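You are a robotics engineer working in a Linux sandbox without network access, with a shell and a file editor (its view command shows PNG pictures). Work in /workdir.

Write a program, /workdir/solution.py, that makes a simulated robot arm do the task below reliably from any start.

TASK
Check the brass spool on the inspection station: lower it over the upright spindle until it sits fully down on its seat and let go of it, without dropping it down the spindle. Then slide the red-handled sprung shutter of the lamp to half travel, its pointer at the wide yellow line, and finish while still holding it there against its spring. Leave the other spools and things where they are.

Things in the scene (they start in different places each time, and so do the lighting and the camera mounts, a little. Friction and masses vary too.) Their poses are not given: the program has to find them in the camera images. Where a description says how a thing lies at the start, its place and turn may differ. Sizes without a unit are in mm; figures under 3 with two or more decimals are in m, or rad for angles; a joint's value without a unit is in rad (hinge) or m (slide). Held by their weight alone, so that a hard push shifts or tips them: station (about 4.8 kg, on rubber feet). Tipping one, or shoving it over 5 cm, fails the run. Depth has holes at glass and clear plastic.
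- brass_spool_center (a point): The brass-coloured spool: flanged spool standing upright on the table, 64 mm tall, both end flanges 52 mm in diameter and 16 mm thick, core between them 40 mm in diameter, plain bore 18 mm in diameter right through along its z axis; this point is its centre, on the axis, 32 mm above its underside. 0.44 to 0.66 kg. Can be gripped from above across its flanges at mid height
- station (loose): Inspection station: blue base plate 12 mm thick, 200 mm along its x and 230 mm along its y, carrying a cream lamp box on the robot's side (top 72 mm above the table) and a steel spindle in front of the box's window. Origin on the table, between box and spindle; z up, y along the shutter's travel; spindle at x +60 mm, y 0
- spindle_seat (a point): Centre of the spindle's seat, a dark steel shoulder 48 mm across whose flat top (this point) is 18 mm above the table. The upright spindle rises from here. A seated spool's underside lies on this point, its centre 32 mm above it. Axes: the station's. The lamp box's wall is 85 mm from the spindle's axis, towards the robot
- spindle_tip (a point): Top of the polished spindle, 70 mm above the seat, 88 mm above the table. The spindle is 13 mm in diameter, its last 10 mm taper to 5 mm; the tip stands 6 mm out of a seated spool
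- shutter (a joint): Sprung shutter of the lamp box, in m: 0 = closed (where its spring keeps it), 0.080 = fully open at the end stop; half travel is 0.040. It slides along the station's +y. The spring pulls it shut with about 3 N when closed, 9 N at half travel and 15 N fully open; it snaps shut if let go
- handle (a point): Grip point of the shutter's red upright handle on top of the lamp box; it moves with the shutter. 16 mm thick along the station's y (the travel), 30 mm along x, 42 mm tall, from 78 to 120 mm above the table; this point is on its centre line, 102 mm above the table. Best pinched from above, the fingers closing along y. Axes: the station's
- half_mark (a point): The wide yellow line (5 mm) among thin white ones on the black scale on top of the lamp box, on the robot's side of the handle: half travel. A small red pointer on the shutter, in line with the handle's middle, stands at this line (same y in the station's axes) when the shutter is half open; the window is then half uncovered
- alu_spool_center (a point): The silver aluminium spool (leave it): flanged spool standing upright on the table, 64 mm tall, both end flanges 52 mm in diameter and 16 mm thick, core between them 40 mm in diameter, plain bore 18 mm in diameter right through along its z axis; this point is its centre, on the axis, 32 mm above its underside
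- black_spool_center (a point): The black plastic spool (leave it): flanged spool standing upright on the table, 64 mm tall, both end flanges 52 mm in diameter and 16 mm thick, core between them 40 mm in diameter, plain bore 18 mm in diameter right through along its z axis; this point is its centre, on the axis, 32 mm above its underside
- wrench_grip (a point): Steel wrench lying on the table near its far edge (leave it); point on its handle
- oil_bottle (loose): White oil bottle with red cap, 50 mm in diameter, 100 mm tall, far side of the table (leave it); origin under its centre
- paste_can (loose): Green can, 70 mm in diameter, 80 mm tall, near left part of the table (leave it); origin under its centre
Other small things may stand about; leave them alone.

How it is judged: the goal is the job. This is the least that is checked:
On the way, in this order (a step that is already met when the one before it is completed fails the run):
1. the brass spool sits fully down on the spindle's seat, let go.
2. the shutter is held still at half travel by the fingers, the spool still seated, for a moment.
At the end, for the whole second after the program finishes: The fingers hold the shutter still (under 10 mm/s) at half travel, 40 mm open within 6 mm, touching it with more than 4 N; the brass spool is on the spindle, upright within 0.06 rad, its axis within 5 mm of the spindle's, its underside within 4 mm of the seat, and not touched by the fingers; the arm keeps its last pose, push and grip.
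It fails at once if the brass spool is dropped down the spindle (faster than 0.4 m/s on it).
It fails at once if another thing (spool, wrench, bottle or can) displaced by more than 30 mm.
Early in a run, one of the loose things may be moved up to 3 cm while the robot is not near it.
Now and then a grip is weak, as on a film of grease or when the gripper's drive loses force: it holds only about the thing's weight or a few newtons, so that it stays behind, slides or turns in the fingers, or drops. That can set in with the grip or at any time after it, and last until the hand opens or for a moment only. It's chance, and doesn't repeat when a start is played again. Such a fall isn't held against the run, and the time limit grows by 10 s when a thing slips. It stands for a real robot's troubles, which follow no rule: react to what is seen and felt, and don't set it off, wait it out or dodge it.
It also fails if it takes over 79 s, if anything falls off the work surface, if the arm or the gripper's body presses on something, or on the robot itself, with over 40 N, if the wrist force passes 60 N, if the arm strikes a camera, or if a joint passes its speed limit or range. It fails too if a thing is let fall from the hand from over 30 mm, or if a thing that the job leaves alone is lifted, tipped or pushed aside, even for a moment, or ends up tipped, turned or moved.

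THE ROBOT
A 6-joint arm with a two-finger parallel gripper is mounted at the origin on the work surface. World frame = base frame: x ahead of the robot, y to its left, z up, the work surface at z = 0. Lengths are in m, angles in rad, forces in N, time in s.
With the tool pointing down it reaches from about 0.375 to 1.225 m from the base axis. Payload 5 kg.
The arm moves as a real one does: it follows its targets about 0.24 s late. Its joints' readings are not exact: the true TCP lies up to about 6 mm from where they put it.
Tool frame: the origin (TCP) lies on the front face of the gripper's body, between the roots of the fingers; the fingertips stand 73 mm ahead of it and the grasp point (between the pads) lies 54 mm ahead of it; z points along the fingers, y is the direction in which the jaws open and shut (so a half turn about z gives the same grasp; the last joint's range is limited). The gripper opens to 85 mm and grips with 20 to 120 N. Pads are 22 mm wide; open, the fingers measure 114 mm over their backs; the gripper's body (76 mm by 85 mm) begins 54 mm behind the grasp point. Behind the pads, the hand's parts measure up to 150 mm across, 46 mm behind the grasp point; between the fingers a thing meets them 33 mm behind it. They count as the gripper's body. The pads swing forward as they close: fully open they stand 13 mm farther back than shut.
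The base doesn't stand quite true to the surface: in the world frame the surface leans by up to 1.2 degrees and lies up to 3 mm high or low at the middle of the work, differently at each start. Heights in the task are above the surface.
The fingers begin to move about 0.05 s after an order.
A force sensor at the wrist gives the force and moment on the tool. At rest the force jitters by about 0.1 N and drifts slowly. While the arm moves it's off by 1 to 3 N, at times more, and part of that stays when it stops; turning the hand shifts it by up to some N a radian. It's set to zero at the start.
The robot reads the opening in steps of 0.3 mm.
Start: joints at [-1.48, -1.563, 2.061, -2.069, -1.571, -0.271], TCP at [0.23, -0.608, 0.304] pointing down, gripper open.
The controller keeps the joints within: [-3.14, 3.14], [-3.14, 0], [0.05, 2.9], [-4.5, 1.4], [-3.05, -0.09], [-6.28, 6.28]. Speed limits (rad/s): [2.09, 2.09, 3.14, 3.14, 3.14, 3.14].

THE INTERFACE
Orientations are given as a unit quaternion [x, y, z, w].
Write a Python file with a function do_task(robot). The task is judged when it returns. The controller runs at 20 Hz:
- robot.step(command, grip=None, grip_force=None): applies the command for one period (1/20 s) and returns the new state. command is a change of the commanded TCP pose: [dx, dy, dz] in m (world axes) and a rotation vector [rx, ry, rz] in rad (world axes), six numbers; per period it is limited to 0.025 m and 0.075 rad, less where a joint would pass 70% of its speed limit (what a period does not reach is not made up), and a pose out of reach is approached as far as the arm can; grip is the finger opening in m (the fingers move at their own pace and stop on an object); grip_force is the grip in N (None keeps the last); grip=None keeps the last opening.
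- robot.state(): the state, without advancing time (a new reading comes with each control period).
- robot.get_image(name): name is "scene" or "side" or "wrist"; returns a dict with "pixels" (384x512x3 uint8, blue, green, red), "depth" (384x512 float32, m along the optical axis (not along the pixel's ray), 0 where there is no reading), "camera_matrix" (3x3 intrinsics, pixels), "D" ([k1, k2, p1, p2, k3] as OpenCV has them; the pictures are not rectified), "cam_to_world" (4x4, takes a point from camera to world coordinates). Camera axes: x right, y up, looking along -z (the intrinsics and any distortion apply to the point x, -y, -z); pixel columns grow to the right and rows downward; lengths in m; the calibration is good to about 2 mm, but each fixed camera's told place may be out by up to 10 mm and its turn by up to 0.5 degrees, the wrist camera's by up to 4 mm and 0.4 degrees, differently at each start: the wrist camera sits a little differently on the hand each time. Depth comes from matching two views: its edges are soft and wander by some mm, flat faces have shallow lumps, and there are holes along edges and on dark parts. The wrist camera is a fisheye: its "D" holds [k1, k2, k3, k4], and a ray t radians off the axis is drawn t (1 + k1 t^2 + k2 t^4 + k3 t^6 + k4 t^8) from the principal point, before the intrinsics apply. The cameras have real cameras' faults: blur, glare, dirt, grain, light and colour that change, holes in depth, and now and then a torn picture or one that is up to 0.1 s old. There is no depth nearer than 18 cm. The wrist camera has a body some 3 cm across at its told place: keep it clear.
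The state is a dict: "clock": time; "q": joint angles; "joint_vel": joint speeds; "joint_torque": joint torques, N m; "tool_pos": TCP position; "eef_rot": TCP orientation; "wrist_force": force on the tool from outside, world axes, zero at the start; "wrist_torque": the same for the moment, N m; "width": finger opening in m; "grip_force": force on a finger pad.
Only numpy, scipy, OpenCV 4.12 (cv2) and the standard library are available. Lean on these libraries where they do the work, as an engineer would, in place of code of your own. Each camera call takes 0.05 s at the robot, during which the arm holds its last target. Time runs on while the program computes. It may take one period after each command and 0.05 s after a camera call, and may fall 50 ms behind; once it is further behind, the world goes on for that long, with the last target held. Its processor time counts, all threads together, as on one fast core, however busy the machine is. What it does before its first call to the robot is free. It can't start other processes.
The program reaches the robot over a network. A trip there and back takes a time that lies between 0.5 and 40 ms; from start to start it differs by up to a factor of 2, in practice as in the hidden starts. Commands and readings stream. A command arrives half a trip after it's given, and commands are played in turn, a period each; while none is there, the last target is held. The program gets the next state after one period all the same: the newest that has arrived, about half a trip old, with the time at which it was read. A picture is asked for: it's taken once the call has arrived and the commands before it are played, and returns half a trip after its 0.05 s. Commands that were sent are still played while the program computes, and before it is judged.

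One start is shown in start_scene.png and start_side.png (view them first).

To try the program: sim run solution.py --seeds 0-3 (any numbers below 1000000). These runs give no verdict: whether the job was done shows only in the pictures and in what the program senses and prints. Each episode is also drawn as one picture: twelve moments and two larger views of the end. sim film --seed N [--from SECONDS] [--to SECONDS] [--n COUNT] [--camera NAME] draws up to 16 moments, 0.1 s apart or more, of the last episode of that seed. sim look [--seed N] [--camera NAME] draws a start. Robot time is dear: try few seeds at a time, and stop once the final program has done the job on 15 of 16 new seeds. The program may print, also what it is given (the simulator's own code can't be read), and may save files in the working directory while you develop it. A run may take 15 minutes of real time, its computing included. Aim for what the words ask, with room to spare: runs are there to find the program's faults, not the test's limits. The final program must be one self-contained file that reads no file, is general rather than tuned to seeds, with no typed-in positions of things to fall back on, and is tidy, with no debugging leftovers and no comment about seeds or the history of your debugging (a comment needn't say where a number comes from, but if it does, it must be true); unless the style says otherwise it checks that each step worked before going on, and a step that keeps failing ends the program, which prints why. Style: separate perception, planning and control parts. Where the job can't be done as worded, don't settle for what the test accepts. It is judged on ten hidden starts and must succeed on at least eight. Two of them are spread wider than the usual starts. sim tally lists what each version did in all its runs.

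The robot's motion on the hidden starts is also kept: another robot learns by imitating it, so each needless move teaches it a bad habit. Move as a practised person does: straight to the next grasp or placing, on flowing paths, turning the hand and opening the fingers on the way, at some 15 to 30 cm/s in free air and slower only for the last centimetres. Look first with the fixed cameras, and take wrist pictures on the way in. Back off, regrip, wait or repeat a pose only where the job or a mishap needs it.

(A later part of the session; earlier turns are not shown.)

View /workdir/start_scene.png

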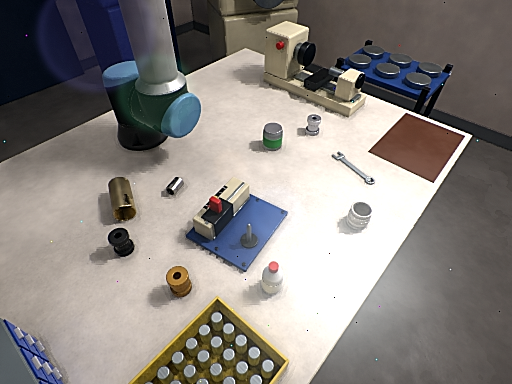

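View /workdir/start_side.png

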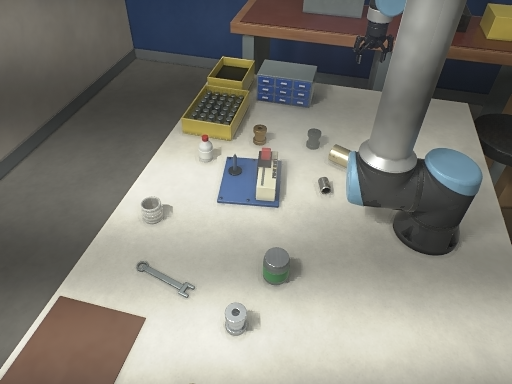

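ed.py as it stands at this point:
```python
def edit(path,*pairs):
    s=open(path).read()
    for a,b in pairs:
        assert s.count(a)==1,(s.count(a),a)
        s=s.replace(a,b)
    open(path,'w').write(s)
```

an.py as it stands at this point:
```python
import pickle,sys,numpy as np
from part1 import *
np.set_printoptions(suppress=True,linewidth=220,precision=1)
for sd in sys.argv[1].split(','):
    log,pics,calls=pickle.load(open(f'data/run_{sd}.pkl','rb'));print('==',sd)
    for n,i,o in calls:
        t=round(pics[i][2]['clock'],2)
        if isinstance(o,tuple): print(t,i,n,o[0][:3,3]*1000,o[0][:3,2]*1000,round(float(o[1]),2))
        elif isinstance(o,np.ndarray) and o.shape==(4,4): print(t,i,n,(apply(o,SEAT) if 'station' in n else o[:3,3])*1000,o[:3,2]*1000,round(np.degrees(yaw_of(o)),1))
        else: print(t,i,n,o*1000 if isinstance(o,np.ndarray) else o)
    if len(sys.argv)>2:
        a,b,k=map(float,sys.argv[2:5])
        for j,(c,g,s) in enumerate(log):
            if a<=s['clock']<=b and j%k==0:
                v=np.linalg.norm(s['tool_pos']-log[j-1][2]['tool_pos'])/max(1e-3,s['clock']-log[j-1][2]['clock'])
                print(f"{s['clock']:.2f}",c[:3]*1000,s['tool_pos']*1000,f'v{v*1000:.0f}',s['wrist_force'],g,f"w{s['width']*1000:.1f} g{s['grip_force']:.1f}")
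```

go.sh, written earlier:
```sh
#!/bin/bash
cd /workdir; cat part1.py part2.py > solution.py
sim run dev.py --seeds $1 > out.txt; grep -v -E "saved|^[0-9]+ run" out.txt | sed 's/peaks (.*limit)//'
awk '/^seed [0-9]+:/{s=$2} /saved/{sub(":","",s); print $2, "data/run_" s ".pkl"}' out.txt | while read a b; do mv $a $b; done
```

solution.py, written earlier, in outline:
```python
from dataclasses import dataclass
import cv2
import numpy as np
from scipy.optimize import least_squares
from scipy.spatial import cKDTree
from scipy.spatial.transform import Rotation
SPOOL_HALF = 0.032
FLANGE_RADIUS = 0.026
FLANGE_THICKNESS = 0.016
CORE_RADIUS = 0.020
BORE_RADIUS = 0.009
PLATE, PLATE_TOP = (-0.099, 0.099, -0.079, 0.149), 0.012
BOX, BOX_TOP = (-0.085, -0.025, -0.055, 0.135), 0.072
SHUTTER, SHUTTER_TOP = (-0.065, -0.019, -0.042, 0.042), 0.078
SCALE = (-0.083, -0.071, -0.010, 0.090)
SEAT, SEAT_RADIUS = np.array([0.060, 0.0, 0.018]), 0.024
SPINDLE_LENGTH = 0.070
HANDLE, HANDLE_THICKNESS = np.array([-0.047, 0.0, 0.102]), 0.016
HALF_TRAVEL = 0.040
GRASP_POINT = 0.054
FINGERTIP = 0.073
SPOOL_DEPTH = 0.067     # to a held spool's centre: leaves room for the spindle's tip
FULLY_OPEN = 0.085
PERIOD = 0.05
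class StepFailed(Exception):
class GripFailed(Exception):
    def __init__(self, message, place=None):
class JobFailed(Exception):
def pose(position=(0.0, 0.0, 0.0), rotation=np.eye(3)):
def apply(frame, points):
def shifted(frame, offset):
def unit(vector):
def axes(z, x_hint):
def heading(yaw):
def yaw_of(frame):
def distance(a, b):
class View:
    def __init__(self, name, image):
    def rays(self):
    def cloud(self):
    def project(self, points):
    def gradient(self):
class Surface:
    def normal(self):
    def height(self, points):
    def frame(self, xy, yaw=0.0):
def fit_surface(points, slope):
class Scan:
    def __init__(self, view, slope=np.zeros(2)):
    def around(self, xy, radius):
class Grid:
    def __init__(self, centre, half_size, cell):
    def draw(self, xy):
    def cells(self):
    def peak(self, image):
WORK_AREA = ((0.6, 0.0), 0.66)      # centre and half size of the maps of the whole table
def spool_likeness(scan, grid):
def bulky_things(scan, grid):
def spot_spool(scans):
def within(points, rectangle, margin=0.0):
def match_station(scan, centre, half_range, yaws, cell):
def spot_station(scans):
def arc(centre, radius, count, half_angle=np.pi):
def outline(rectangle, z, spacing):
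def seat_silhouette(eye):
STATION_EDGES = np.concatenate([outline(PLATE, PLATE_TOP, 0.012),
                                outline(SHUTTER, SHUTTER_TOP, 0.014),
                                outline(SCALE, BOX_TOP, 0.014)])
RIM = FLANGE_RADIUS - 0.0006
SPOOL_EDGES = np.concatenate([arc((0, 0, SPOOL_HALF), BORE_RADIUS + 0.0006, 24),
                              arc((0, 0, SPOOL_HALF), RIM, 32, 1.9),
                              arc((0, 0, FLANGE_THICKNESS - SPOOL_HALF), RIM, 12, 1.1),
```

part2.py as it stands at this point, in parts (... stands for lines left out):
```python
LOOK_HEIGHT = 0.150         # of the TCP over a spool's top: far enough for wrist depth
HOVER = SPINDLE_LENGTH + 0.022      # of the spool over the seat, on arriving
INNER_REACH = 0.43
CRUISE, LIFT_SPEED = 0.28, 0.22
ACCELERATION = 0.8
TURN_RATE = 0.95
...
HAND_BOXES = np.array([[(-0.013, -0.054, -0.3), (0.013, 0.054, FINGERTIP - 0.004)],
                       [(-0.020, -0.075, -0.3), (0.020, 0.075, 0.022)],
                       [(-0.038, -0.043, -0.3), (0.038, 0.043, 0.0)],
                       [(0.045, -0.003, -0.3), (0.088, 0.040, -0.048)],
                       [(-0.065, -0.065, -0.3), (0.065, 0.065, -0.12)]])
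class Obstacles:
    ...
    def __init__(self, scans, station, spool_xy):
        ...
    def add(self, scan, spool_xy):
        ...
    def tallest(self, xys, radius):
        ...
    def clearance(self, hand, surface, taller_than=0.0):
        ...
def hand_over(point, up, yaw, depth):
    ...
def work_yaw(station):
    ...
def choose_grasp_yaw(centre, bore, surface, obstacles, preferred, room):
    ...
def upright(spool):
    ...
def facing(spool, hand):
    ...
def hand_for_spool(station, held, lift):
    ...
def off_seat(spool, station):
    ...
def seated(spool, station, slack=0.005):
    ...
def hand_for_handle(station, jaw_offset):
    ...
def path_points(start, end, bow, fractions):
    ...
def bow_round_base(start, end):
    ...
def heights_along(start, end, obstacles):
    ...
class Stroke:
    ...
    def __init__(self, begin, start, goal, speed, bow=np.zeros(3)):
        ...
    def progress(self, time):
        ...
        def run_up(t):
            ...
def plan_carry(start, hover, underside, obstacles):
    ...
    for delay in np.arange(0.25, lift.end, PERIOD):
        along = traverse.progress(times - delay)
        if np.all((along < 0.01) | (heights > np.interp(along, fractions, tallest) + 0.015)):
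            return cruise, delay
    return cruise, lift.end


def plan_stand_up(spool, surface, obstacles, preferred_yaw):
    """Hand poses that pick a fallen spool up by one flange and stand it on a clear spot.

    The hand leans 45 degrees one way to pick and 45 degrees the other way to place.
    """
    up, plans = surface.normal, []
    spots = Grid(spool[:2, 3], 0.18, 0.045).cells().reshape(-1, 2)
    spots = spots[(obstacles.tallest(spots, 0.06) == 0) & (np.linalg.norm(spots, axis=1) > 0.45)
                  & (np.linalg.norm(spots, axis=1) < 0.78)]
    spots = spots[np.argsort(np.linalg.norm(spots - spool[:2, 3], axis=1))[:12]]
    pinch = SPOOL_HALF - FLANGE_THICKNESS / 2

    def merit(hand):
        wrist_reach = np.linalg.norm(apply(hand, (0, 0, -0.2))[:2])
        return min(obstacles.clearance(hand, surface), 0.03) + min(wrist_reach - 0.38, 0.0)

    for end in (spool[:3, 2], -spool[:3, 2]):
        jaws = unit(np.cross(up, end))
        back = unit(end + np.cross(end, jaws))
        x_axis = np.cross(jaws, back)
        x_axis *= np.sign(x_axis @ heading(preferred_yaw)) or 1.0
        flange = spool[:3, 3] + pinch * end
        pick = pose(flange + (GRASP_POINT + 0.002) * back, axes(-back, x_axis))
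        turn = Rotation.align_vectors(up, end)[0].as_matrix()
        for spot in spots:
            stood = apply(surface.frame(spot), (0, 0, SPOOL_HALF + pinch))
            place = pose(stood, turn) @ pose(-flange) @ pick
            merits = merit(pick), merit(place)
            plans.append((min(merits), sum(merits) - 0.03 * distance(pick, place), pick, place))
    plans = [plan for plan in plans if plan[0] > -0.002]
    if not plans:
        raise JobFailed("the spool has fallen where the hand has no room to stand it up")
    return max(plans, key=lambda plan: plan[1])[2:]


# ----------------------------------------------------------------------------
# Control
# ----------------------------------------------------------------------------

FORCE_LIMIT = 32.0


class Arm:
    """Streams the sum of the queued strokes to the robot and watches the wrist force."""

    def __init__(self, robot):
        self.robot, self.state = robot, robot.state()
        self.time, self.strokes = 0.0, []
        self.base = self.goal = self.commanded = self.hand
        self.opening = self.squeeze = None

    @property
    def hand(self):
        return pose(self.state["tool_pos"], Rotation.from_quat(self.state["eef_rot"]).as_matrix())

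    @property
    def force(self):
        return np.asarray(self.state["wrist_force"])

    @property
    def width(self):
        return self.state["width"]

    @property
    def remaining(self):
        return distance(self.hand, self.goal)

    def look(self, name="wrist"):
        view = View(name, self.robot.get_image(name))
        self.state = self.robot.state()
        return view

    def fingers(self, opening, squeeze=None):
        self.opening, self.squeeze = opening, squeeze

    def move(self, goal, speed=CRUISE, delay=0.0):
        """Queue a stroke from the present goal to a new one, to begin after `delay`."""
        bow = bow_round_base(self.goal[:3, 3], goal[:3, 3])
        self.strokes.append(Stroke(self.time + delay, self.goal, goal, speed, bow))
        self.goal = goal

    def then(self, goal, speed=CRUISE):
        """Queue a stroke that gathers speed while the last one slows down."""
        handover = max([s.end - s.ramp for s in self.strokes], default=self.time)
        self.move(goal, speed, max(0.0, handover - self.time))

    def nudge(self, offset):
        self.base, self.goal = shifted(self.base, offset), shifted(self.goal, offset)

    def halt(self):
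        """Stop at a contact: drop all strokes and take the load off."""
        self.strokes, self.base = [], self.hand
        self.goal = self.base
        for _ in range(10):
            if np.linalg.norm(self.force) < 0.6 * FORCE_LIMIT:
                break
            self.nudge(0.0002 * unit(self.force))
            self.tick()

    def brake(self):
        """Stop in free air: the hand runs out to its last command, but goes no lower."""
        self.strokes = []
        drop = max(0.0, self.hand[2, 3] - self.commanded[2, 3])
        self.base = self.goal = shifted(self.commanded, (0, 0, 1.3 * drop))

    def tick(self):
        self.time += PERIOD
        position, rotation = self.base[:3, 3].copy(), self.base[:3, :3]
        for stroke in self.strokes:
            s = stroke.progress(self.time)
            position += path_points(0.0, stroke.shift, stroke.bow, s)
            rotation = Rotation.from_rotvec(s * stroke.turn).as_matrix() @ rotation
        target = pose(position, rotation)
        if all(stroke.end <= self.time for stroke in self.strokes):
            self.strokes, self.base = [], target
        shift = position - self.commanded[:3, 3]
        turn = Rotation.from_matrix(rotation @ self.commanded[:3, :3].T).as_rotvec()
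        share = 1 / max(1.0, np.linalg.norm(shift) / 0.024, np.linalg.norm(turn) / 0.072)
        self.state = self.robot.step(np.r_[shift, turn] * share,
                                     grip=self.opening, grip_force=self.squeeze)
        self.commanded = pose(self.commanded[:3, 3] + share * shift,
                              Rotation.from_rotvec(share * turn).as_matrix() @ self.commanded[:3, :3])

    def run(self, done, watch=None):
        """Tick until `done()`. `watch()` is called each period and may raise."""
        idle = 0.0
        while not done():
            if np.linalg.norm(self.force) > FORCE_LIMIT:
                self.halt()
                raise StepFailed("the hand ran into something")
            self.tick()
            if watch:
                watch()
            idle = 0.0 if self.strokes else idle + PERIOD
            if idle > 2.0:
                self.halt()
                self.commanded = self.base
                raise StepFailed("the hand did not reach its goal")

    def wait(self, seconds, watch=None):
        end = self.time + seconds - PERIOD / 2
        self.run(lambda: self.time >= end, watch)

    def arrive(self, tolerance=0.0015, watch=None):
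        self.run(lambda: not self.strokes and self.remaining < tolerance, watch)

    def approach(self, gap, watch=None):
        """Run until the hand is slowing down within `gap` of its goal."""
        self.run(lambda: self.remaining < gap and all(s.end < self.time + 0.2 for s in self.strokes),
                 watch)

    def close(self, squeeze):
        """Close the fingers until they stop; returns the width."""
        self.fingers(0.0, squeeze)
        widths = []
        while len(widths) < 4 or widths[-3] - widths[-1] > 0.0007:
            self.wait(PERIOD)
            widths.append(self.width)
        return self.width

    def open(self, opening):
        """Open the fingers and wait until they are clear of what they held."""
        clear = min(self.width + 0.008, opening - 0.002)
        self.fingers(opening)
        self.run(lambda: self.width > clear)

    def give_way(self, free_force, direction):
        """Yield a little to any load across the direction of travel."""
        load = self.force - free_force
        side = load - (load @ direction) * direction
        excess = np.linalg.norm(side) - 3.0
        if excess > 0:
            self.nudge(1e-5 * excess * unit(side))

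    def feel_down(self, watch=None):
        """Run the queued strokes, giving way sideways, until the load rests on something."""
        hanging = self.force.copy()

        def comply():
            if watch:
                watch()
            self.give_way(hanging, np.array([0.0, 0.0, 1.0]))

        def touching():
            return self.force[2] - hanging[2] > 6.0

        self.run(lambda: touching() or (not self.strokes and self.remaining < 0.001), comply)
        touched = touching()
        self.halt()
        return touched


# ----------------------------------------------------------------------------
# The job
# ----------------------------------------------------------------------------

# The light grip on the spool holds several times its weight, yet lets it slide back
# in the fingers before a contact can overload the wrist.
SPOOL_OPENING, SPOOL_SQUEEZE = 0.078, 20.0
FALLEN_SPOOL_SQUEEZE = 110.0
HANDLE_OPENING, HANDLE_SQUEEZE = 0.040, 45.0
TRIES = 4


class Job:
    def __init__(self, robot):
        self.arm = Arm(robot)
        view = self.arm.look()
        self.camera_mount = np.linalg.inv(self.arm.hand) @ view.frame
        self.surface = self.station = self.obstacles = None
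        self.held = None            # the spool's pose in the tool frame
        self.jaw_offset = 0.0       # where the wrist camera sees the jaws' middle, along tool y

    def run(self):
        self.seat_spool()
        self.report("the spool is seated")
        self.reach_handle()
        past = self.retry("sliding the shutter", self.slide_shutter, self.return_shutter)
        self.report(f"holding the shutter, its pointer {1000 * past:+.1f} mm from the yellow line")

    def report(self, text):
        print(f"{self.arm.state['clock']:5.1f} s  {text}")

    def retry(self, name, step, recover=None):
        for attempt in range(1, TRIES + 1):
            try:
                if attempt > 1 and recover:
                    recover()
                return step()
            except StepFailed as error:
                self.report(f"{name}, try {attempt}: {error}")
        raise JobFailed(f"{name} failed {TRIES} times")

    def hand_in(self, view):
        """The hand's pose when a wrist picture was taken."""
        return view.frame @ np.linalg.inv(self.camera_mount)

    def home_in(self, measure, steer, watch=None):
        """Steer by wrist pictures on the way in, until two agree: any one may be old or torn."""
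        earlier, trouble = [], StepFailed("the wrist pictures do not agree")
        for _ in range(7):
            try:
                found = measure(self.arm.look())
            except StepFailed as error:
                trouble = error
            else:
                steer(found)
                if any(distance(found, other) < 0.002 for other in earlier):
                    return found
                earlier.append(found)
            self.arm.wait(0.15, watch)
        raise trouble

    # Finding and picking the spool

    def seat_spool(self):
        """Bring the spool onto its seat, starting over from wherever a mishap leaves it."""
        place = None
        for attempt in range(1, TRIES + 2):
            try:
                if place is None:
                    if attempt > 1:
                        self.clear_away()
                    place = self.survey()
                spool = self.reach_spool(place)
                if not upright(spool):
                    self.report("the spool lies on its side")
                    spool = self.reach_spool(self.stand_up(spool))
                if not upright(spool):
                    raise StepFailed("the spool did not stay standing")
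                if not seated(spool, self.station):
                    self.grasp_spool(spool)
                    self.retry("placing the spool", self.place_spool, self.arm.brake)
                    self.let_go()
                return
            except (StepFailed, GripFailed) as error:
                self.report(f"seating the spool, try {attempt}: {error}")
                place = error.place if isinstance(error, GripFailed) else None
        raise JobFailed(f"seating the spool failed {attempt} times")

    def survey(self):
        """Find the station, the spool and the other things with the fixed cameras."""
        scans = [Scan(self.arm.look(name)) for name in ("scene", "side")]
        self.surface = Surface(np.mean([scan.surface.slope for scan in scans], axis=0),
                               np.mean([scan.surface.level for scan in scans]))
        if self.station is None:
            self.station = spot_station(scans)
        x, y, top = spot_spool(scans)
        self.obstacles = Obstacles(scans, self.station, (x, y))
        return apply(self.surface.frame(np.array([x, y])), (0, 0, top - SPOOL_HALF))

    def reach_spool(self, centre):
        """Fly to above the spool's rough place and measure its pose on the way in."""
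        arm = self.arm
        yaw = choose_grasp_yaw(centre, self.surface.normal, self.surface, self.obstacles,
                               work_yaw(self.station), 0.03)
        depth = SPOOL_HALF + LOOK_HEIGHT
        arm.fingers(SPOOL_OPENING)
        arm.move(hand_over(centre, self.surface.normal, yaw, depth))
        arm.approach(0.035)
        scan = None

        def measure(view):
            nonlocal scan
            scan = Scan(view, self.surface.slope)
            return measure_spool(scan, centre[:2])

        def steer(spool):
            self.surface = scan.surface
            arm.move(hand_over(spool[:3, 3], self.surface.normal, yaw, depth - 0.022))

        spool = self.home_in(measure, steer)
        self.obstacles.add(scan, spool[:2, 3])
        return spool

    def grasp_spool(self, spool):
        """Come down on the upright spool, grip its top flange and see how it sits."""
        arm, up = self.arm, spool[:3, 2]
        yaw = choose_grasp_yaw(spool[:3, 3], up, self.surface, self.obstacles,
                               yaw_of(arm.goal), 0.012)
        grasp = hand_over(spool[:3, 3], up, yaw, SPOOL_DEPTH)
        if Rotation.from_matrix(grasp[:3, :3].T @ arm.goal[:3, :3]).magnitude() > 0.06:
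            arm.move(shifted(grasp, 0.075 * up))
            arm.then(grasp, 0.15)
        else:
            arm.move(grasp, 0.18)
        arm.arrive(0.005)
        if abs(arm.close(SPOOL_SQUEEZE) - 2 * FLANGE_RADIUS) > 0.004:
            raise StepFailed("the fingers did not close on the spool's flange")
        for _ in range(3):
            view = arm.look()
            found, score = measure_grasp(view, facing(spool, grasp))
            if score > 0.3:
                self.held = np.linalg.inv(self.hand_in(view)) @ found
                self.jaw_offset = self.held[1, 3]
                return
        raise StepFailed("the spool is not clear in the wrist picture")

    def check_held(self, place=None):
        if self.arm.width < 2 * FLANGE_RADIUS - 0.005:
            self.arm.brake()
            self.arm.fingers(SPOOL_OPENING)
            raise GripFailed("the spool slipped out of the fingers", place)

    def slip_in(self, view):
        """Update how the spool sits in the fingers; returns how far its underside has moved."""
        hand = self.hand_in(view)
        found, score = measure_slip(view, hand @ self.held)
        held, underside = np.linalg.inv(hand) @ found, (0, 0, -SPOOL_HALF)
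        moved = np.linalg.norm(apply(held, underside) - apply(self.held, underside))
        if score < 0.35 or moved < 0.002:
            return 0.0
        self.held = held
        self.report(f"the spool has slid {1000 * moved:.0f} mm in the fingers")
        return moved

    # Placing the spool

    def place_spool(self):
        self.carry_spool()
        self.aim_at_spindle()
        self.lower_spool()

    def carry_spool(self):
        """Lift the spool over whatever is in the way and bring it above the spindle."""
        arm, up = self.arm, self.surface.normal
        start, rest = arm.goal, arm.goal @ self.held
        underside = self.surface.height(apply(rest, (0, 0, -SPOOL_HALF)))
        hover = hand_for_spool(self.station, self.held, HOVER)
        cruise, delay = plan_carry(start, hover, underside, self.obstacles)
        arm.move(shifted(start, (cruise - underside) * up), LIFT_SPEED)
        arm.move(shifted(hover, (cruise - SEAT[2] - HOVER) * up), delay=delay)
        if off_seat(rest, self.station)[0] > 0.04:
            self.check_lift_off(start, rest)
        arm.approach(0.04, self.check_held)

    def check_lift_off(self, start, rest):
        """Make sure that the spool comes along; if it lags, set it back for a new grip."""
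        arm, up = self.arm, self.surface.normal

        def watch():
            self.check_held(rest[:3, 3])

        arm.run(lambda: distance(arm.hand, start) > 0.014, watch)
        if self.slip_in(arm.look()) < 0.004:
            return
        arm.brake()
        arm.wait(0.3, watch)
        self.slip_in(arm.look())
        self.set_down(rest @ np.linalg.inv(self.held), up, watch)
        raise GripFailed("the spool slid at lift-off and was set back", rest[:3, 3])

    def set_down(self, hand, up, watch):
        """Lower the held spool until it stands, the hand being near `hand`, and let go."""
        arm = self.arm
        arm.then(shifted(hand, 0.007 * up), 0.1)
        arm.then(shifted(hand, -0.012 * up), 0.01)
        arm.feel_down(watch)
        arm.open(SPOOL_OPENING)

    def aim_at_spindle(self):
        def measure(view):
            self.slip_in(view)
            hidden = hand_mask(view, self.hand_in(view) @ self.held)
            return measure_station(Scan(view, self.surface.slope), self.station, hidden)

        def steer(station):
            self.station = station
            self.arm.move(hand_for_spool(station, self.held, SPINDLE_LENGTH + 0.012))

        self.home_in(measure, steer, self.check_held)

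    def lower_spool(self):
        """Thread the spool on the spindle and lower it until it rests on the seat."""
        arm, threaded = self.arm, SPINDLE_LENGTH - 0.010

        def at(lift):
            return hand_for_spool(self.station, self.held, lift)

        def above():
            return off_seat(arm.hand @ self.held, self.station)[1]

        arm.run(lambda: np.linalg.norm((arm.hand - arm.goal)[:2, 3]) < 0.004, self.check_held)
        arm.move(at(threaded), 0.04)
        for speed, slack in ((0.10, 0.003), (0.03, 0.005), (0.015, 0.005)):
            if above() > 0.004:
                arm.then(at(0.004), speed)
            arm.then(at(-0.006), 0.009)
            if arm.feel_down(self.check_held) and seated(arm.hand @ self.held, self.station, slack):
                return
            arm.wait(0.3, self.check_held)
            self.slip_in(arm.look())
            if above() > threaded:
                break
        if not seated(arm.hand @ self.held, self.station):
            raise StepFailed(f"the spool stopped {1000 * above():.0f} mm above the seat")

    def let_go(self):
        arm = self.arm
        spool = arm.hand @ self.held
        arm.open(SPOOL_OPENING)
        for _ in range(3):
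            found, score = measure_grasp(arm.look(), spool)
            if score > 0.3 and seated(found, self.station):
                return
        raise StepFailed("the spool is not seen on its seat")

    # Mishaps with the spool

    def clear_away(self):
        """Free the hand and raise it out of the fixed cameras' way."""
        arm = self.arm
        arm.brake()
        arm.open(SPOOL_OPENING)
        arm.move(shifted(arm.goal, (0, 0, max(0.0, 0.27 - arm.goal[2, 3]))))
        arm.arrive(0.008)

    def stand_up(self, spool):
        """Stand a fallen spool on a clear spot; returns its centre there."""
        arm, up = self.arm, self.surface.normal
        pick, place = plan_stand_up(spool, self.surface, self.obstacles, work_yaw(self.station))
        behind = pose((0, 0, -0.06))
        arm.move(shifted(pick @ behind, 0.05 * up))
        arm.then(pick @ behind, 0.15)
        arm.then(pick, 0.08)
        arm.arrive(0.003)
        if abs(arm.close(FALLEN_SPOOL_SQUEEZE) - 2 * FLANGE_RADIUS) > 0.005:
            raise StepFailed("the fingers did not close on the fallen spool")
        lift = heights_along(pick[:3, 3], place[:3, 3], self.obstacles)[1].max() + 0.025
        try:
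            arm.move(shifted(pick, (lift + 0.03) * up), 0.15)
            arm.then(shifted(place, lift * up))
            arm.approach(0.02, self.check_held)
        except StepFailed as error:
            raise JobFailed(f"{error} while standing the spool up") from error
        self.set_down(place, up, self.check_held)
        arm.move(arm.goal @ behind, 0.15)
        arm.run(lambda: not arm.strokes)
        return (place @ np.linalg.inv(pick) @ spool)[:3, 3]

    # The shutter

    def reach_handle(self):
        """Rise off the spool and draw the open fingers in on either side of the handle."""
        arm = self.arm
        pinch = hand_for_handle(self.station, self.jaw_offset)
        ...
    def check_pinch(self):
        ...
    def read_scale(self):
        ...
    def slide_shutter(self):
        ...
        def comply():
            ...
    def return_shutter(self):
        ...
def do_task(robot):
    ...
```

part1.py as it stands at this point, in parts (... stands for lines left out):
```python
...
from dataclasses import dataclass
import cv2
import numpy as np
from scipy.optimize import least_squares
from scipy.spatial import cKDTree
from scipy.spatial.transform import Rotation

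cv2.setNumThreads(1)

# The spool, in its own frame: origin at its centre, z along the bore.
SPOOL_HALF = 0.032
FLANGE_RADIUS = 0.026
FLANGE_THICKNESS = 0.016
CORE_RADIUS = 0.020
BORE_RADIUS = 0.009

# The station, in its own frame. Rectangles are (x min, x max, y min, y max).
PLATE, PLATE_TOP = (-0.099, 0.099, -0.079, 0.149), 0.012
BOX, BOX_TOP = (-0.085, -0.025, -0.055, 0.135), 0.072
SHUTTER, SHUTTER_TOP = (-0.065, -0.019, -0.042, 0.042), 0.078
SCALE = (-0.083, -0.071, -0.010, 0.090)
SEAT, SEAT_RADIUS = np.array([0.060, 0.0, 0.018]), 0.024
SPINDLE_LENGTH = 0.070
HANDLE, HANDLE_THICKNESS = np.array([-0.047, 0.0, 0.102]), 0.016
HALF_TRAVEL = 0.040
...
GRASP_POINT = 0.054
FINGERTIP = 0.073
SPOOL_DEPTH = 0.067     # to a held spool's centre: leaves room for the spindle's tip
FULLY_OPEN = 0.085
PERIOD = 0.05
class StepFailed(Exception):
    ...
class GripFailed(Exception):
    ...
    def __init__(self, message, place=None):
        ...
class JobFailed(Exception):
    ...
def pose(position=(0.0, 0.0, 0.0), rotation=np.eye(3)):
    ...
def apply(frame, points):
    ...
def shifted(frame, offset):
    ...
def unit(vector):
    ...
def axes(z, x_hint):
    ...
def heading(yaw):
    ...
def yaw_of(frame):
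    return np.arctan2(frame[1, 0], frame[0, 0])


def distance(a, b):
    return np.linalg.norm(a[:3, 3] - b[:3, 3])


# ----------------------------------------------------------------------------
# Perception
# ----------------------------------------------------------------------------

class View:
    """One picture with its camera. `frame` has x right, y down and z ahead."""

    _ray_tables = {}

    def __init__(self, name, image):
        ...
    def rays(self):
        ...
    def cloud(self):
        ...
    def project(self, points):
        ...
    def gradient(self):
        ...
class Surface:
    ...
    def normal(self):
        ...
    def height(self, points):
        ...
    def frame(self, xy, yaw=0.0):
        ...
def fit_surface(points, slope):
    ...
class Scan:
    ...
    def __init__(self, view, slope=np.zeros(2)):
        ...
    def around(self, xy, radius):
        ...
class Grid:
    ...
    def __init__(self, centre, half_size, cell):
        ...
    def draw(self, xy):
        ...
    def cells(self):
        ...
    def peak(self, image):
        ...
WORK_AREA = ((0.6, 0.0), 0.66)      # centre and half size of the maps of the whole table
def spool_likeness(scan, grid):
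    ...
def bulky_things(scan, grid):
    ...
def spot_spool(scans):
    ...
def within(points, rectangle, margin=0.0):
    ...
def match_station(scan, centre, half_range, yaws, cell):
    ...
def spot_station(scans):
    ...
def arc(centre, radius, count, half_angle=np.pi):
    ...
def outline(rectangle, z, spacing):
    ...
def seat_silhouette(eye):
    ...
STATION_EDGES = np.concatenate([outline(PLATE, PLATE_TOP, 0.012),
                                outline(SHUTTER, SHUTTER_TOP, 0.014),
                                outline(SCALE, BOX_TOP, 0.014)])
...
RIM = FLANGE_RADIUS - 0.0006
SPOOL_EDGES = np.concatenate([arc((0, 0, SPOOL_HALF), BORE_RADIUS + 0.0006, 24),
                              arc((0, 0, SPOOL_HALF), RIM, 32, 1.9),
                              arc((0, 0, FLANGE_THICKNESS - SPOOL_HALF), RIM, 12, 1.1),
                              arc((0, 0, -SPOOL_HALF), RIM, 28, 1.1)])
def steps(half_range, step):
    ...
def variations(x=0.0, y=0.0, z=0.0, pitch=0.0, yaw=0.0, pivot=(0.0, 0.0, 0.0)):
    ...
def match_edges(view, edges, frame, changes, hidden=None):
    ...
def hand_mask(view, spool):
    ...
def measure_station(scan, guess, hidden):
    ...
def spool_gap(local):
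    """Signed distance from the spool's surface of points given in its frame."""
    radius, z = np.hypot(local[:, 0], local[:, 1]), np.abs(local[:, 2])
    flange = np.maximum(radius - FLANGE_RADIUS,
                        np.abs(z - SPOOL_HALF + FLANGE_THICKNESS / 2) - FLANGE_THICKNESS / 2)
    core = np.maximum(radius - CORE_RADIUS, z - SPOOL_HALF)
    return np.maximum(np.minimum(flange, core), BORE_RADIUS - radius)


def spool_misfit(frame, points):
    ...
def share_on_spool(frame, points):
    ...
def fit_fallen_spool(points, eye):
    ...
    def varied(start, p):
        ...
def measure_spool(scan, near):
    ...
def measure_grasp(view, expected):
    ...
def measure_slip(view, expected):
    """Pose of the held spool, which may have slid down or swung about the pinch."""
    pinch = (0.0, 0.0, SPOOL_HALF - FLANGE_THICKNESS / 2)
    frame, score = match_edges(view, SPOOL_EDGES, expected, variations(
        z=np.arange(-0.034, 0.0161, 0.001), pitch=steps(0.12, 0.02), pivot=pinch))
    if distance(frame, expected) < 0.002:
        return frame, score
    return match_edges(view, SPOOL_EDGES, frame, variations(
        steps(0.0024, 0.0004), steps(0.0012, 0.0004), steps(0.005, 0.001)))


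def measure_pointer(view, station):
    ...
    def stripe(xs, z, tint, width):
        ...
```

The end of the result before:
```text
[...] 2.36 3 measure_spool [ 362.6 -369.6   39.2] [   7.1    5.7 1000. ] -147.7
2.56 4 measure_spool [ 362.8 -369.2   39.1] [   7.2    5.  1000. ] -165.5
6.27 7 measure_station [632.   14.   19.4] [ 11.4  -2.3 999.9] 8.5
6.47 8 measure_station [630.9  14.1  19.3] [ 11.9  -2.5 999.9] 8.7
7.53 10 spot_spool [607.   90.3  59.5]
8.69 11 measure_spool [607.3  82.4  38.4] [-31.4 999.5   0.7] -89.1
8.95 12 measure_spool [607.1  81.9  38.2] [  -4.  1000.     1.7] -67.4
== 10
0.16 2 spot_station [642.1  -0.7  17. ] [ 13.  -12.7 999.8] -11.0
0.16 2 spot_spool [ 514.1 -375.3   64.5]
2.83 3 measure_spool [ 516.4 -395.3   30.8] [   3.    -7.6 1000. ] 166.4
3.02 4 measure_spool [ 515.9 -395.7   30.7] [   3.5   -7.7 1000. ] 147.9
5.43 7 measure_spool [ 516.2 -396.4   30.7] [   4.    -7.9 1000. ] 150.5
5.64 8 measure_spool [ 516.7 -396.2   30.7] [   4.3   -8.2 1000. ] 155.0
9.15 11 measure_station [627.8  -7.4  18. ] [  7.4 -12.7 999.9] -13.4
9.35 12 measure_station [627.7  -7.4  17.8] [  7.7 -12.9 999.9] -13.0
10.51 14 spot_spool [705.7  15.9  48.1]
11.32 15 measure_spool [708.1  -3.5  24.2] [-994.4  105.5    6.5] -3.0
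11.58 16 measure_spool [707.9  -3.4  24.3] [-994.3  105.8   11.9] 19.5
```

```bash
cd /workdir; cat > t5.py <<'E'
import pickle
from solution import *
np.set_printoptions(suppress=True,linewidth=200,precision=0)
for sd in (9,10):
    log,pics,calls=pickle.load(open(f'data/run_{sd}.pkl','rb'))
    st=[c[2] for c in calls if c[0]=='measure_station'][-1];c=[c for c in calls if c[0]=='spot_spool'][-1]
    scans=[Scan(View(pics[i][0],pics[i][1])) for i in(c[1]-1,c[1])];ob=Obstacles(scans,st,c[2][:2])
    m=[c for c in calls if c[0]=='measure_spool'][-1];sp=m[2];sc=Scan(View('wrist',pics[m[1]][1]));ob.add(sc,sp[:2,3]);sf=sc.surface;up=sf.normal
    ow=Obstacles([sc],st,sp[:2,3])
    for end in(sp[:3,2],-sp[:3,2]):
        jaws=unit(np.cross(up,end))
        for th in(55,45,35,25,0):
            back=end*np.sin(np.radians(th))+np.cross(end,jaws)*np.cos(np.radians(th))
            r=[]
            for fl in(1,-1):
                h=pose(sp[:3,3]+.024*end+.056*back,axes(-back,fl*np.cross(jaws,back)));r+=[ob.clearance(h,sf),ow.clearance(h,sf)]
            print(sd,end*10,th,np.array(r)*1000,round(np.linalg.norm(apply(h,(0,0,-.2))[:2]),2))
E
python3 t5.py
```

```text
9 [-0. 10.  0.] 55 [-9.  6. -9.  6.] 0.68
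9 [-0. 10.  0.] 45 [-5.  6. -5.  6.] 0.67
9 [-0. 10.  0.] 35 [-0.  7. -0.  7.] 0.66
9 [-0. 10.  0.] 25 [3. 6. 3. 6.] 0.65
9 [-0. 10.  0.] 0 [3. 4. 3. 4.] 0.62
9 [  0. -10.  -0.] 55 [-20. -20. -20. -20.] 0.63
9 [  0. -10.  -0.] 45 [-20. -19. -20. -19.] 0.62
9 [  0. -10.  -0.] 35 [-16. -13. -16. -13.] 0.62
9 [  0. -10.  -0.] 25 [-14. -13. -14. -13.] 0.61
9 [  0. -10.  -0.] 0 [-7. -3. -7. -3.] 0.61
10 [-10.   1.   0.] 55 [-26. -23. -26. -23.] 0.48
10 [-10.   1.   0.] 45 [-28. -28. -28. -28.] 0.51
10 [-10.   1.   0.] 35 [-27. -27. -27. -27.] 0.54
10 [-10.   1.   0.] 25 [-14. -14. -14. -14.] 0.58
10 [-10.   1.   0.] 0 [2. 2. 2. 2.] 0.69
10 [10. -1. -0.] 55 [-19. -12. -19. -12.] 0.94
10 [10. -1. -0.] 45 [-20.  -7. -20.  -7.] 0.91
10 [10. -1. -0.] 35 [-20.  -6. -20.  -6.] 0.88
10 [10. -1. -0.] 25 [-7.  3. -7.  3.] 0.84
10 [10. -1. -0.] 0 [14. 21. 14. 21.] 0.73
```

```bash
cd /workdir; python3 - <<'E'
from ed import edit
s=open('part2.py').read()
a=s.index("def plan_stand_up(");b=s.index("# ----------------------------------------------------------------------------\n# Control")
s=s[:a]+'''def clear_spots(near, obstacles, room):
    """Places on the table with `room` around them, or the most there is, nearest first."""
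    spots = Grid(near, 0.32, 0.04).cells().reshape(-1, 2)
    reach = np.linalg.norm(spots, axis=1)
    spots = spots[(reach > 0.47) & (reach < 0.78) & (np.abs(spots[:, 1]) < spots[:, 0])]
    if len(spots) == 0:
        raise JobFailed("the spool has fallen far from the work area")
    free = cKDTree(obstacles.points[:, :2]).query(spots)[0]
    spots = spots[free >= min(room, free.max())]
    return spots[np.argsort(np.linalg.norm(spots - near, axis=1))]


def hand_at_pinch(point, back, jaws, preferred_yaw):
    """The hand that reaches `point` from the direction `back` and closes along `jaws`."""
    x_axis = np.cross(jaws, back)
    if x_axis @ heading(preferred_yaw) < 0:
        x_axis = -x_axis
    return pose(point + (GRASP_POINT + 0.002) * back, axes(-back, x_axis))


def plan_stand_up(spool, surface, obstacles, preferred_yaw):
    """Pick and place poses that stand a lying spool on a clear spot; None if there is no room.

    The hand takes one flange, leaning 45 degrees one way, and places leaning the other way.
    """
    up, plans = surface.normal, []

    def room(hand):
        wrist_reach = np.linalg.norm(apply(hand, (0, 0, -0.2))[:2])
        return min(obstacles.clearance(hand, surface), 0.03) + min(wrist_reach - 0.38, 0.0)

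    spots = clear_spots(spool[:2, 3], obstacles, 0.07)[:12]
    for end in (spool[:3, 2], -spool[:3, 2]):
        jaws, flange = unit(np.cross(up, end)), spool[:3, 3] + FLANGE_MIDDLE * end
        pick = hand_at_pinch(flange, unit(end + np.cross(end, jaws)), jaws, preferred_yaw)
        turn, pick_room = Rotation.align_vectors(up, end)[0].as_matrix(), room(pick)
        for spot in spots:
            stood = apply(surface.frame(spot), (0, 0, SPOOL_HALF + FLANGE_MIDDLE))
            place = pose(stood, turn) @ pose(-flange) @ pick
            place_room = room(place)
            if min(pick_room, place_room) > 0.004:
                plans.append((pick_room + place_room - 0.03 * distance(pick, place), pick, place))
    return max(plans, key=lambda plan: plan[0])[1:] if plans else None


def plan_lift_out(spool, surface, obstacles, preferred_yaw):
    """Pick and place poses that lift a hemmed-in lying spool out to a roomy spot."""
    up, centre, bore = surface.normal, spool[:3, 3], spool[:3, 2]
    across = unit(np.cross(up, bore))
    back = np.cross(bore, across)
    picks = [hand_at_pinch(centre + along * bore + 0.004 * back, back, jaws, preferred_yaw)
             for along, jaws in ((0.0, bore), (FLANGE_MIDDLE, across), (-FLANGE_MIDDLE, across))]
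    pick = max(picks, key=lambda hand: obstacles.clearance(hand, surface))
    if obstacles.clearance(pick, surface) < -0.003:
        raise JobFailed("the spool has fallen where the hand has no room to pick it up")
    laid = apply(surface.frame(clear_spots(centre[:2], obstacles, 0.13)[0]), (0, 0, FLANGE_RADIUS))
    level = Rotation.align_vectors(up, back)[0].as_matrix()
    return pick, pose(laid, level) @ pose(-centre) @ pick


'''+s[b:]
a=s.index("    def stand_up(");b=s.index("    # The shutter")
s=s[:a]+'''    def rescue(self, spool):
        """Stand a lying spool up, or else move it to where that can be done; returns its centre."""
        arm, up = self.arm, self.surface.normal
        scene = spool, self.surface, self.obstacles, work_yaw(self.station)
        pick, place = plan_stand_up(*scene) or plan_lift_out(*scene)
        behind = pose((0, 0, -0.06))
        arm.fingers(FULLY_OPEN if abs(pick[:3, 1] @ spool[:3, 2]) > 0.5 else SPOOL_OPENING)
        arm.move(shifted(pick @ behind, 0.05 * up))
        arm.then(pick @ behind, 0.15)
        arm.then(pick, 0.08)
        arm.arrive(0.003)
        self.grip_width = arm.close(FALLEN_SPOOL_SQUEEZE)
        if not 2 * FLANGE_RADIUS - 0.006 < self.grip_width < 2 * SPOOL_HALF + 0.004:
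            raise StepFailed("the fingers did not close on the fallen spool")
        lift = heights_along(pick[:3, 3], place[:3, 3], self.obstacles)[1].max() + 0.025
        try:
            arm.move(shifted(pick, (lift + 0.03) * up), 0.15)
            arm.then(shifted(place, lift * up))
            arm.approach(0.02, self.check_held)
        except StepFailed as error:
            raise JobFailed(f"{error} while moving the fallen spool") from error
        self.set_down(place, up, self.check_held)
        arm.move(arm.goal @ behind, 0.15)
        arm.run(lambda: not arm.strokes)
        return (place @ np.linalg.inv(pick) @ spool)[:3, 3]

'''+s[b:]
open('part2.py','w').write(s)
edit('part2.py',
("""                if not upright(spool):
                    self.report("the spool lies on its side")
                    spool = self.reach_spool(self.stand_up(spool))
""","""                for _ in range(2):
                    if not upright(spool):
                        self.report("the spool lies on its side")
                        spool = self.reach_spool(self.rescue(spool))
"""),
("""        if abs(arm.close(SPOOL_SQUEEZE) - 2 * FLANGE_RADIUS) > 0.004:""","""        self.grip_width = arm.close(SPOOL_SQUEEZE)
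        if abs(self.grip_width - 2 * FLANGE_RADIUS) > 0.004:"""),
("if self.arm.width < 2 * FLANGE_RADIUS - 0.005:","if self.arm.width < self.grip_width - 0.0045:"),
("        self.jaw_offset = 0.0 ","        self.grip_width = 0.0       # of the fingers, when they closed on the spool\n        self.jaw_offset = 0.0 "),
)
edit('part1.py',
("FLANGE_THICKNESS = 0.016\n","FLANGE_THICKNESS = 0.016\nFLANGE_MIDDLE = SPOOL_HALF - FLANGE_THICKNESS / 2\n"),
("""    flange = np.maximum(radius - FLANGE_RADIUS,
                        np.abs(z - SPOOL_HALF + FLANGE_THICKNESS / 2) - FLANGE_THICKNESS / 2)""","""    flange = np.maximum(radius - FLANGE_RADIUS, np.abs(z - FLANGE_MIDDLE) - FLANGE_THICKNESS / 2)"""),
("SPOOL_HALF - FLANGE_THICKNESS / 2)\n    frame","FLANGE_MIDDLE)\n    frame"))
E
./go.sh 9-10
```

```text
seed 9: ran (44.62 s, 0.68 s of it while the program computed)
  : {'wrist_N': 21.14, 'joint_speed': 0.38}
  printed:
    INJECT ('held and side<.03', 0.18, 0.004) 6.21
      6.5 s  the spool has slid 39 mm in the fingers
      6.6 s  seating the spool, try 1: the spool slipped out of the fingers
      8.8 s  the spool lies on its side
    11.23 [585.5 103.3  98.8] [-9.5  1.8 36.9] 0.050764000000000004
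     11.3 s  seating the spool, try 2: the hand ran into something
     14.8 s  the spool lies on its side
     24.7 s  the spool lies on its side
    28.09 [549.  385.8  65.3] [-4.3  4.7 27.7] 0.050764000000000004
     39.6 s  the spool is seated
     42.8 s  holding the shutter, its pointer -0.6 mm from the yellow line
seed 10: ran (25.11 s, 0.51 s of it while the program computed)
  : {'wrist_N': 43.92, 'joint_speed': 0.39}
  printed:
    INJECT ('held and side<.03', 0.18, 0.004) 6.51
      6.8 s  the spool has slid 19 mm in the fingers
      6.9 s  seating the spool, try 1: the spool slipped out of the fingers
      9.7 s  the spool lies on its side
     18.4 s  the spool lies on its side
    21.16 [ 600.2 -184.2   64.3] [ 3.2  4.  27.5] 0.050764000000000004
    22.91 [ 592.6 -183.8  119. ] [-5.3 -2.  33.4] 0.047915
    22.96 [ 592.5 -184.   119.6] [-6.5 -3.2 41.7] 0.047915
    23.01 [ 592.4 -184.2  120.1] [-4.2 -4.4 45.2] 0.047915
    23.06 [ 592.1 -184.3  120.5] [-7.1 -4.8 42. ] 0.047915
    23.11 [ 592.1 -184.4  120.7] [-4.7 -1.2 43.1] 0.047915
    23.16 [ 592.6 -184.5  120.9] [ 1.8  6.3 41. ] 0.047915
    23.21 [ 593.2 -184.5  121.2] [ 6.1  1.5 25.4] 0.047915
    Stopped: the hand ran into something while moving the fallen spool
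seed 9 drawn, picture: /workdir/pics/film_42_9.png
seed 10 drawn, picture: /workdir/pics/film_42_10.png
```

```bash
cd /workdir; sim film --seed 10 --from 18 --to 23.4 --n 12 --camera scene;  sim film --seed 9 --from 9.5 --to 11.5 --n 8 --camera wrist; python3 an.py 10 20.5 23.3 2 | tail -38; python3 an.py 9 10.6 11.4 1 | tail -16
```

```text
picture: /workdir/pics/part_2_10.png
picture: /workdir/pics/part_3_9.png
6.56 7 measure_station [627.8  -7.4  18. ] [  7.  -12.5 999.9] -13.4
6.77 8 measure_slip [642.2  -8.3 121.9] [-46.1  -1.4 998.9] 0.47
6.77 8 measure_station [627.7  -7.4  17.9] [  7.9 -13.  999.9] -13.0
7.92 10 spot_spool [778.   16.3  48.1]
7.92 10 choose_grasp_yaw 1.6937089031138899
9.43 11 measure_spool [778.5  -3.8  23.6] [-938.7 -344.6    6.5] 10.1
9.68 12 measure_spool [777.7  -3.5  23.7] [-938.  -346.7    5. ] 32.6
9.68 12 choose_grasp_yaw 2.9154393795099205
18.1 13 measure_spool [ 540.2 -206.1   24.5] [-935.1 -354.3    0.8] 10.4
18.36 14 measure_spool [ 540.2 -205.9   24.5] [-937.6 -347.7    2. ] 32.7
20.56 [-2.7 -1.  -2.8] [ 615.3 -178.8   80.2] v80 [-0.2 -0.4  0.4] 0.078 w78.0 g0.0
20.66 [-0.6 -0.2 -0.6] [ 610.  -180.7   74.5] v80 [ 0.5 -0.2 -0.5] 0.078 w78.0 g0.0
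20.76 [0. 0. 0.] [ 605.2 -182.3   69.5] v66 [ 0.1 -0.7 -1.5] 0.078 w78.0 g0.0
20.86 [0. 0. 0.] [ 602.4 -183.3   66.5] v37 [-0.2 -0.2 -0.7] 0.078 w78.0 g0.0
20.96 [0. 0. 0.] [ 601.  -183.8   65.1] v15 [ 0.2 -0.2 -0.3] 0.0 w78.0 g0.0
21.06 [0. 0. 0.] [ 600.4 -184.    64.5] v6 [ 0.2  0.2 -0. ] 0.0 w65.3 g0.0
21.16 [0. 0. 0.] [ 600.2 -184.2   64.3] v3 [ 3.2  4.  27.5] 0.0 w50.8 g52.8
21.26 [0. 0. 0.] [ 600.6 -184.4   64.9] v1 [ 0.   2.1 17. ] 0.0 w48.7 g111.2
21.36 [ 0.  -0.   0.4] [ 600.5 -184.4   64.8] v1 [ 0.3  2.6 17.5] 0.0 w48.7 g111.2
21.46 [ 0.  -0.1  5.6] [ 600.5 -184.4   64.9] v2 [ 1.6  1.3 10.7] 0.0 w48.7 g111.7
21.56 [ 0.  -0.1  7.5] [ 600.  -184.2   66.6] v27 [ 0.   0.2 -3.9] 0.0 w48.7 g112.7
21.66 [ 0.  -0.1  7.5] [ 599.9 -184.2   73.7] v83 [-0.4  0.3 -5.9] 0.0 w47.9 g118.2
21.76 [-0.  -0.   5.8] [ 600.  -184.3   84.9] v120 [ 0.1  0.7 -6. ] 0.0 w47.9 g118.2
21.86 [-0.3  0.1  0.6] [ 600.2 -184.5   97.9] v129 [ 0.1 -0.3 -4.5] 0.0 w47.9 g118.3
21.96 [-0.5  0.1  0. ] [ 600.3 -184.6  108.3] v93 [ 0.4 -0.7 -3.5] 0.0 w47.9 g118.5
22.06 [-0.5  0.1  0. ] [ 599.8 -184.5  113.9] v47 [ 0.3 -0.2 -4.4] 0.0 w47.9 g118.5
22.16 [-0.5  0.1  0. ] [ 598.9 -184.3  116.4] v22 [ 0.4 -0.4 -4.2] 0.0 w47.9 g118.5
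22.26 [-0.5  0.1  0. ] [ 597.7 -184.1  117.3] v14 [ 0.4 -0.4 -4.4] 0.0 w47.9 g118.4
22.36 [-0.5  0.1  0. ] [ 596.6 -183.9  117.6] v11 [-0.2  0.2 -3.7] 0.0 w47.9 g118.4
22.46 [-0.5  0.1  0. ] [ 595.6 -183.7  117.7] v9 [ 0.  -0.7 -4.9] 0.0 w47.9 g118.4
22.56 [-0.5  0.1  0. ] [ 594.7 -183.4  117.6] v10 [ 0.1 -0.4 -5.4] 0.0 w47.9 g118.4
22.66 [-0.5  0.1  0. ] [ 593.7 -183.3  117.6] v9 [ 0.3 -0.6 -4.7] 0.0 w47.9 g118.3
22.76 [-0.5  0.1  0. ] [ 592.9 -183.   117.6] v9 [ 0.5  0.1 -1.8] 0.0 w47.9 g118.6
22.86 [-0.5  0.1  0. ] [ 592.5 -183.4  118.4] v13 [-4.5 -1.  24.1] 0.0 w47.9 g121.6
22.96 [ 1.  -0.5 -0.1] [ 592.5 -184.   119.6] v12 [-6.5 -3.2 41.7] 0.0 w47.9 g123.8
23.06 [ 1.  -0.5  0.2] [ 592.1 -184.3  120.5] v10 [-7.1 -4.8 42. ] 0.0 w47.9 g124.0
23.16 [-0.  -0.   0.2] [ 592.6 -184.5  120.9] v11 [ 1.8  6.3 41. ] 0.0 w47.9 g123.7
23.26 [0.  0.  0.2] [ 593.4 -184.5  121.1] v4 [ 4.9  0.6 18.9] 0.0 w47.9 g121.2
10.63 [-0.1 -0.  -4. ] [585.9 103.3 122.2] v81 [ 0.1 -0.3 -0.6] 0.078 w78.0 g0.0
10.68 [-0.  -0.  -3.7] [585.8 103.3 118.2] v80 [-0.3 -0.8 -0.5] 0.078 w78.0 g0.0
10.73 [-0.  -0.  -1.3] [585.8 103.3 114.2] v80 [ 0.2 -0.4 -0.1] 0.078 w78.0 g0.0
10.78 [-0. -0. -0.] [585.7 103.3 110.3] v77 [-0.4 -0.7 -0.8] 0.078 w78.0 g0.0
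10.83 [0. 0. 0.] [585.6 103.3 106.9] v69 [ 0.  -0.2 -0.5] 0.078 w78.0 g0.0
10.88 [0. 0. 0.] [585.5 103.3 104.2] v54 [ 0.  -0.5 -0.3] 0.078 w78.0 g0.0
10.93 [0. 0. 0.] [585.5 103.3 102.3] v38 [-0.2 -0.6 -0.3] 0.078 w78.0 g0.0
10.98 [0. 0. 0.] [585.4 103.3 100.9] v27 [ 0.1 -0.3 -0.4] 0.078 w78.0 g0.0
11.03 [0. 0. 0.] [585.4 103.2 100.1] v17 [-0.1 -0.1 -0.3] 0.0 w78.0 g0.0
11.08 [0. 0. 0.] [585.4 103.2  99.5] v12 [-0.2 -0.1 -0.1] 0.0 w72.3 g0.0
11.13 [0. 0. 0.] [585.4 103.3  99.1] v8 [-0.4 -0.3 -0. ] 0.0 w65.3 g0.0
11.18 [0. 0. 0.] [585.4 103.2  98.9] v5 [-0.2 -0.4 -0. ] 0.0 w58.0 g0.0
11.23 [0. 0. 0.] [585.5 103.3  98.8] v2 [-9.5  1.8 36.9] 0.0 w50.8 g51.7
11.28 [ 0.  -0.   0.6] [586.4 103.2  99.6] v24 [-2.5  0.1 18.9] 0.0 w48.7 g110.2
11.33 [0.  0.  0.8] [586.4 103.1  99.6] v1 [-2.6  0.3 20. ] 0.078 w48.7 g110.2
11.38 [0. 0. 0.] [585.9 103.2  99.1] v15 [-0.7 -0.5 -0.6] 0.078 w54.6 g0.0
```

View /workdir/pics/part_2_10.png

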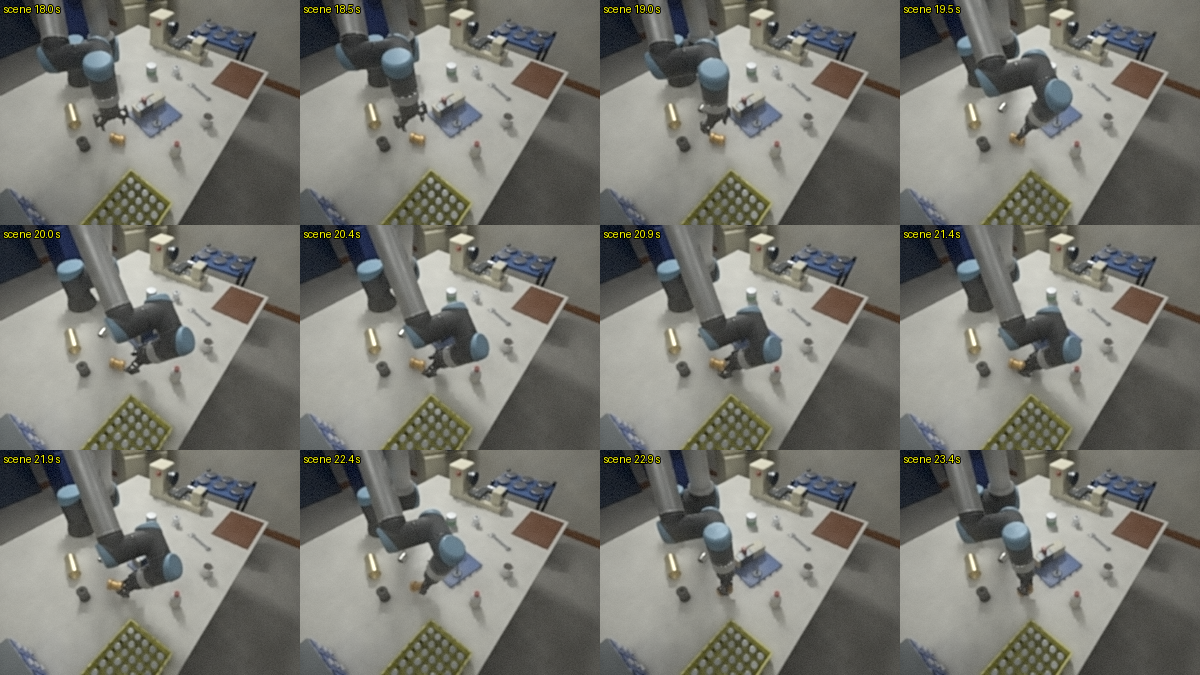

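```bash
cd /workdir; python3 - <<'E'
from ed import edit
edit('part2.py',
("""        self.grip_width = arm.close(FALLEN_SPOOL_SQUEEZE)
""","""        arm.close(SPOOL_SQUEEZE)
        self.grip_width = arm.close(FALLEN_SPOOL_SQUEEZE)
"""),
("FALLEN_SPOOL_SQUEEZE = 110.0","FALLEN_SPOOL_SQUEEZE = 90.0"),
("""        lift = heights_along(pick[:3, 3], place[:3, 3], self.obstacles)[1].max() + 0.025
        try:
            arm.move(shifted(pick, (lift + 0.03) * up), 0.15)
            arm.then(shifted(place, lift * up))
""","""        hang = distance(pick, spool) + np.hypot(SPOOL_HALF, FLANGE_RADIUS)
        height = heights_along(pick[:3, 3], place[:3, 3], self.obstacles)[1].max() + hang + 0.02
        try:
            for hand in (pick, place):
                arm.then(shifted(hand, (height - self.surface.height(hand[:3, 3])) * up), 0.22)
"""))
E
./go.sh 9-10
```

```text
seed 9: ran (42.09 s, 0.55 s of it while the program computed)
  : {'wrist_N': 20.53, 'joint_speed': 0.41}
  printed:
      4.4 s  the spool has slid 12 mm in the fingers
      4.5 s  seating the spool, try 1: the spool slipped out of the fingers
    INJECT ('held and side<.03', 0.18, 0.004) 8.82
      9.1 s  the spool has slid 39 mm in the fingers
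      9.3 s  seating the spool, try 2: the spool slipped out of the fingers
     11.5 s  the spool lies on its side
     21.9 s  the spool lies on its side
     37.1 s  the spool is seated
     40.3 s  holding the shutter, its pointer -0.6 mm from the yellow line
seed 10: ran (36.97 s, 0.53 s of it while the program computed)
  : {'wrist_N': 16.83, 'joint_speed': 0.47}
  printed:
    INJECT ('held and side<.03', 0.18, 0.004) 6.47
      6.7 s  the spool has slid 23 mm in the fingers
      6.9 s  seating the spool, try 1: the spool slipped out of the fingers
      9.0 s  the spool lies on its side
     18.6 s  the spool lies on its side
     31.9 s  the spool is seated
     35.2 s  holding the shutter, its pointer -0.7 mm from the yellow line
seed 9 drawn, picture: /workdir/pics/film_44_9.png
seed 10 drawn, picture: /workdir/pics/film_44_10.png
```

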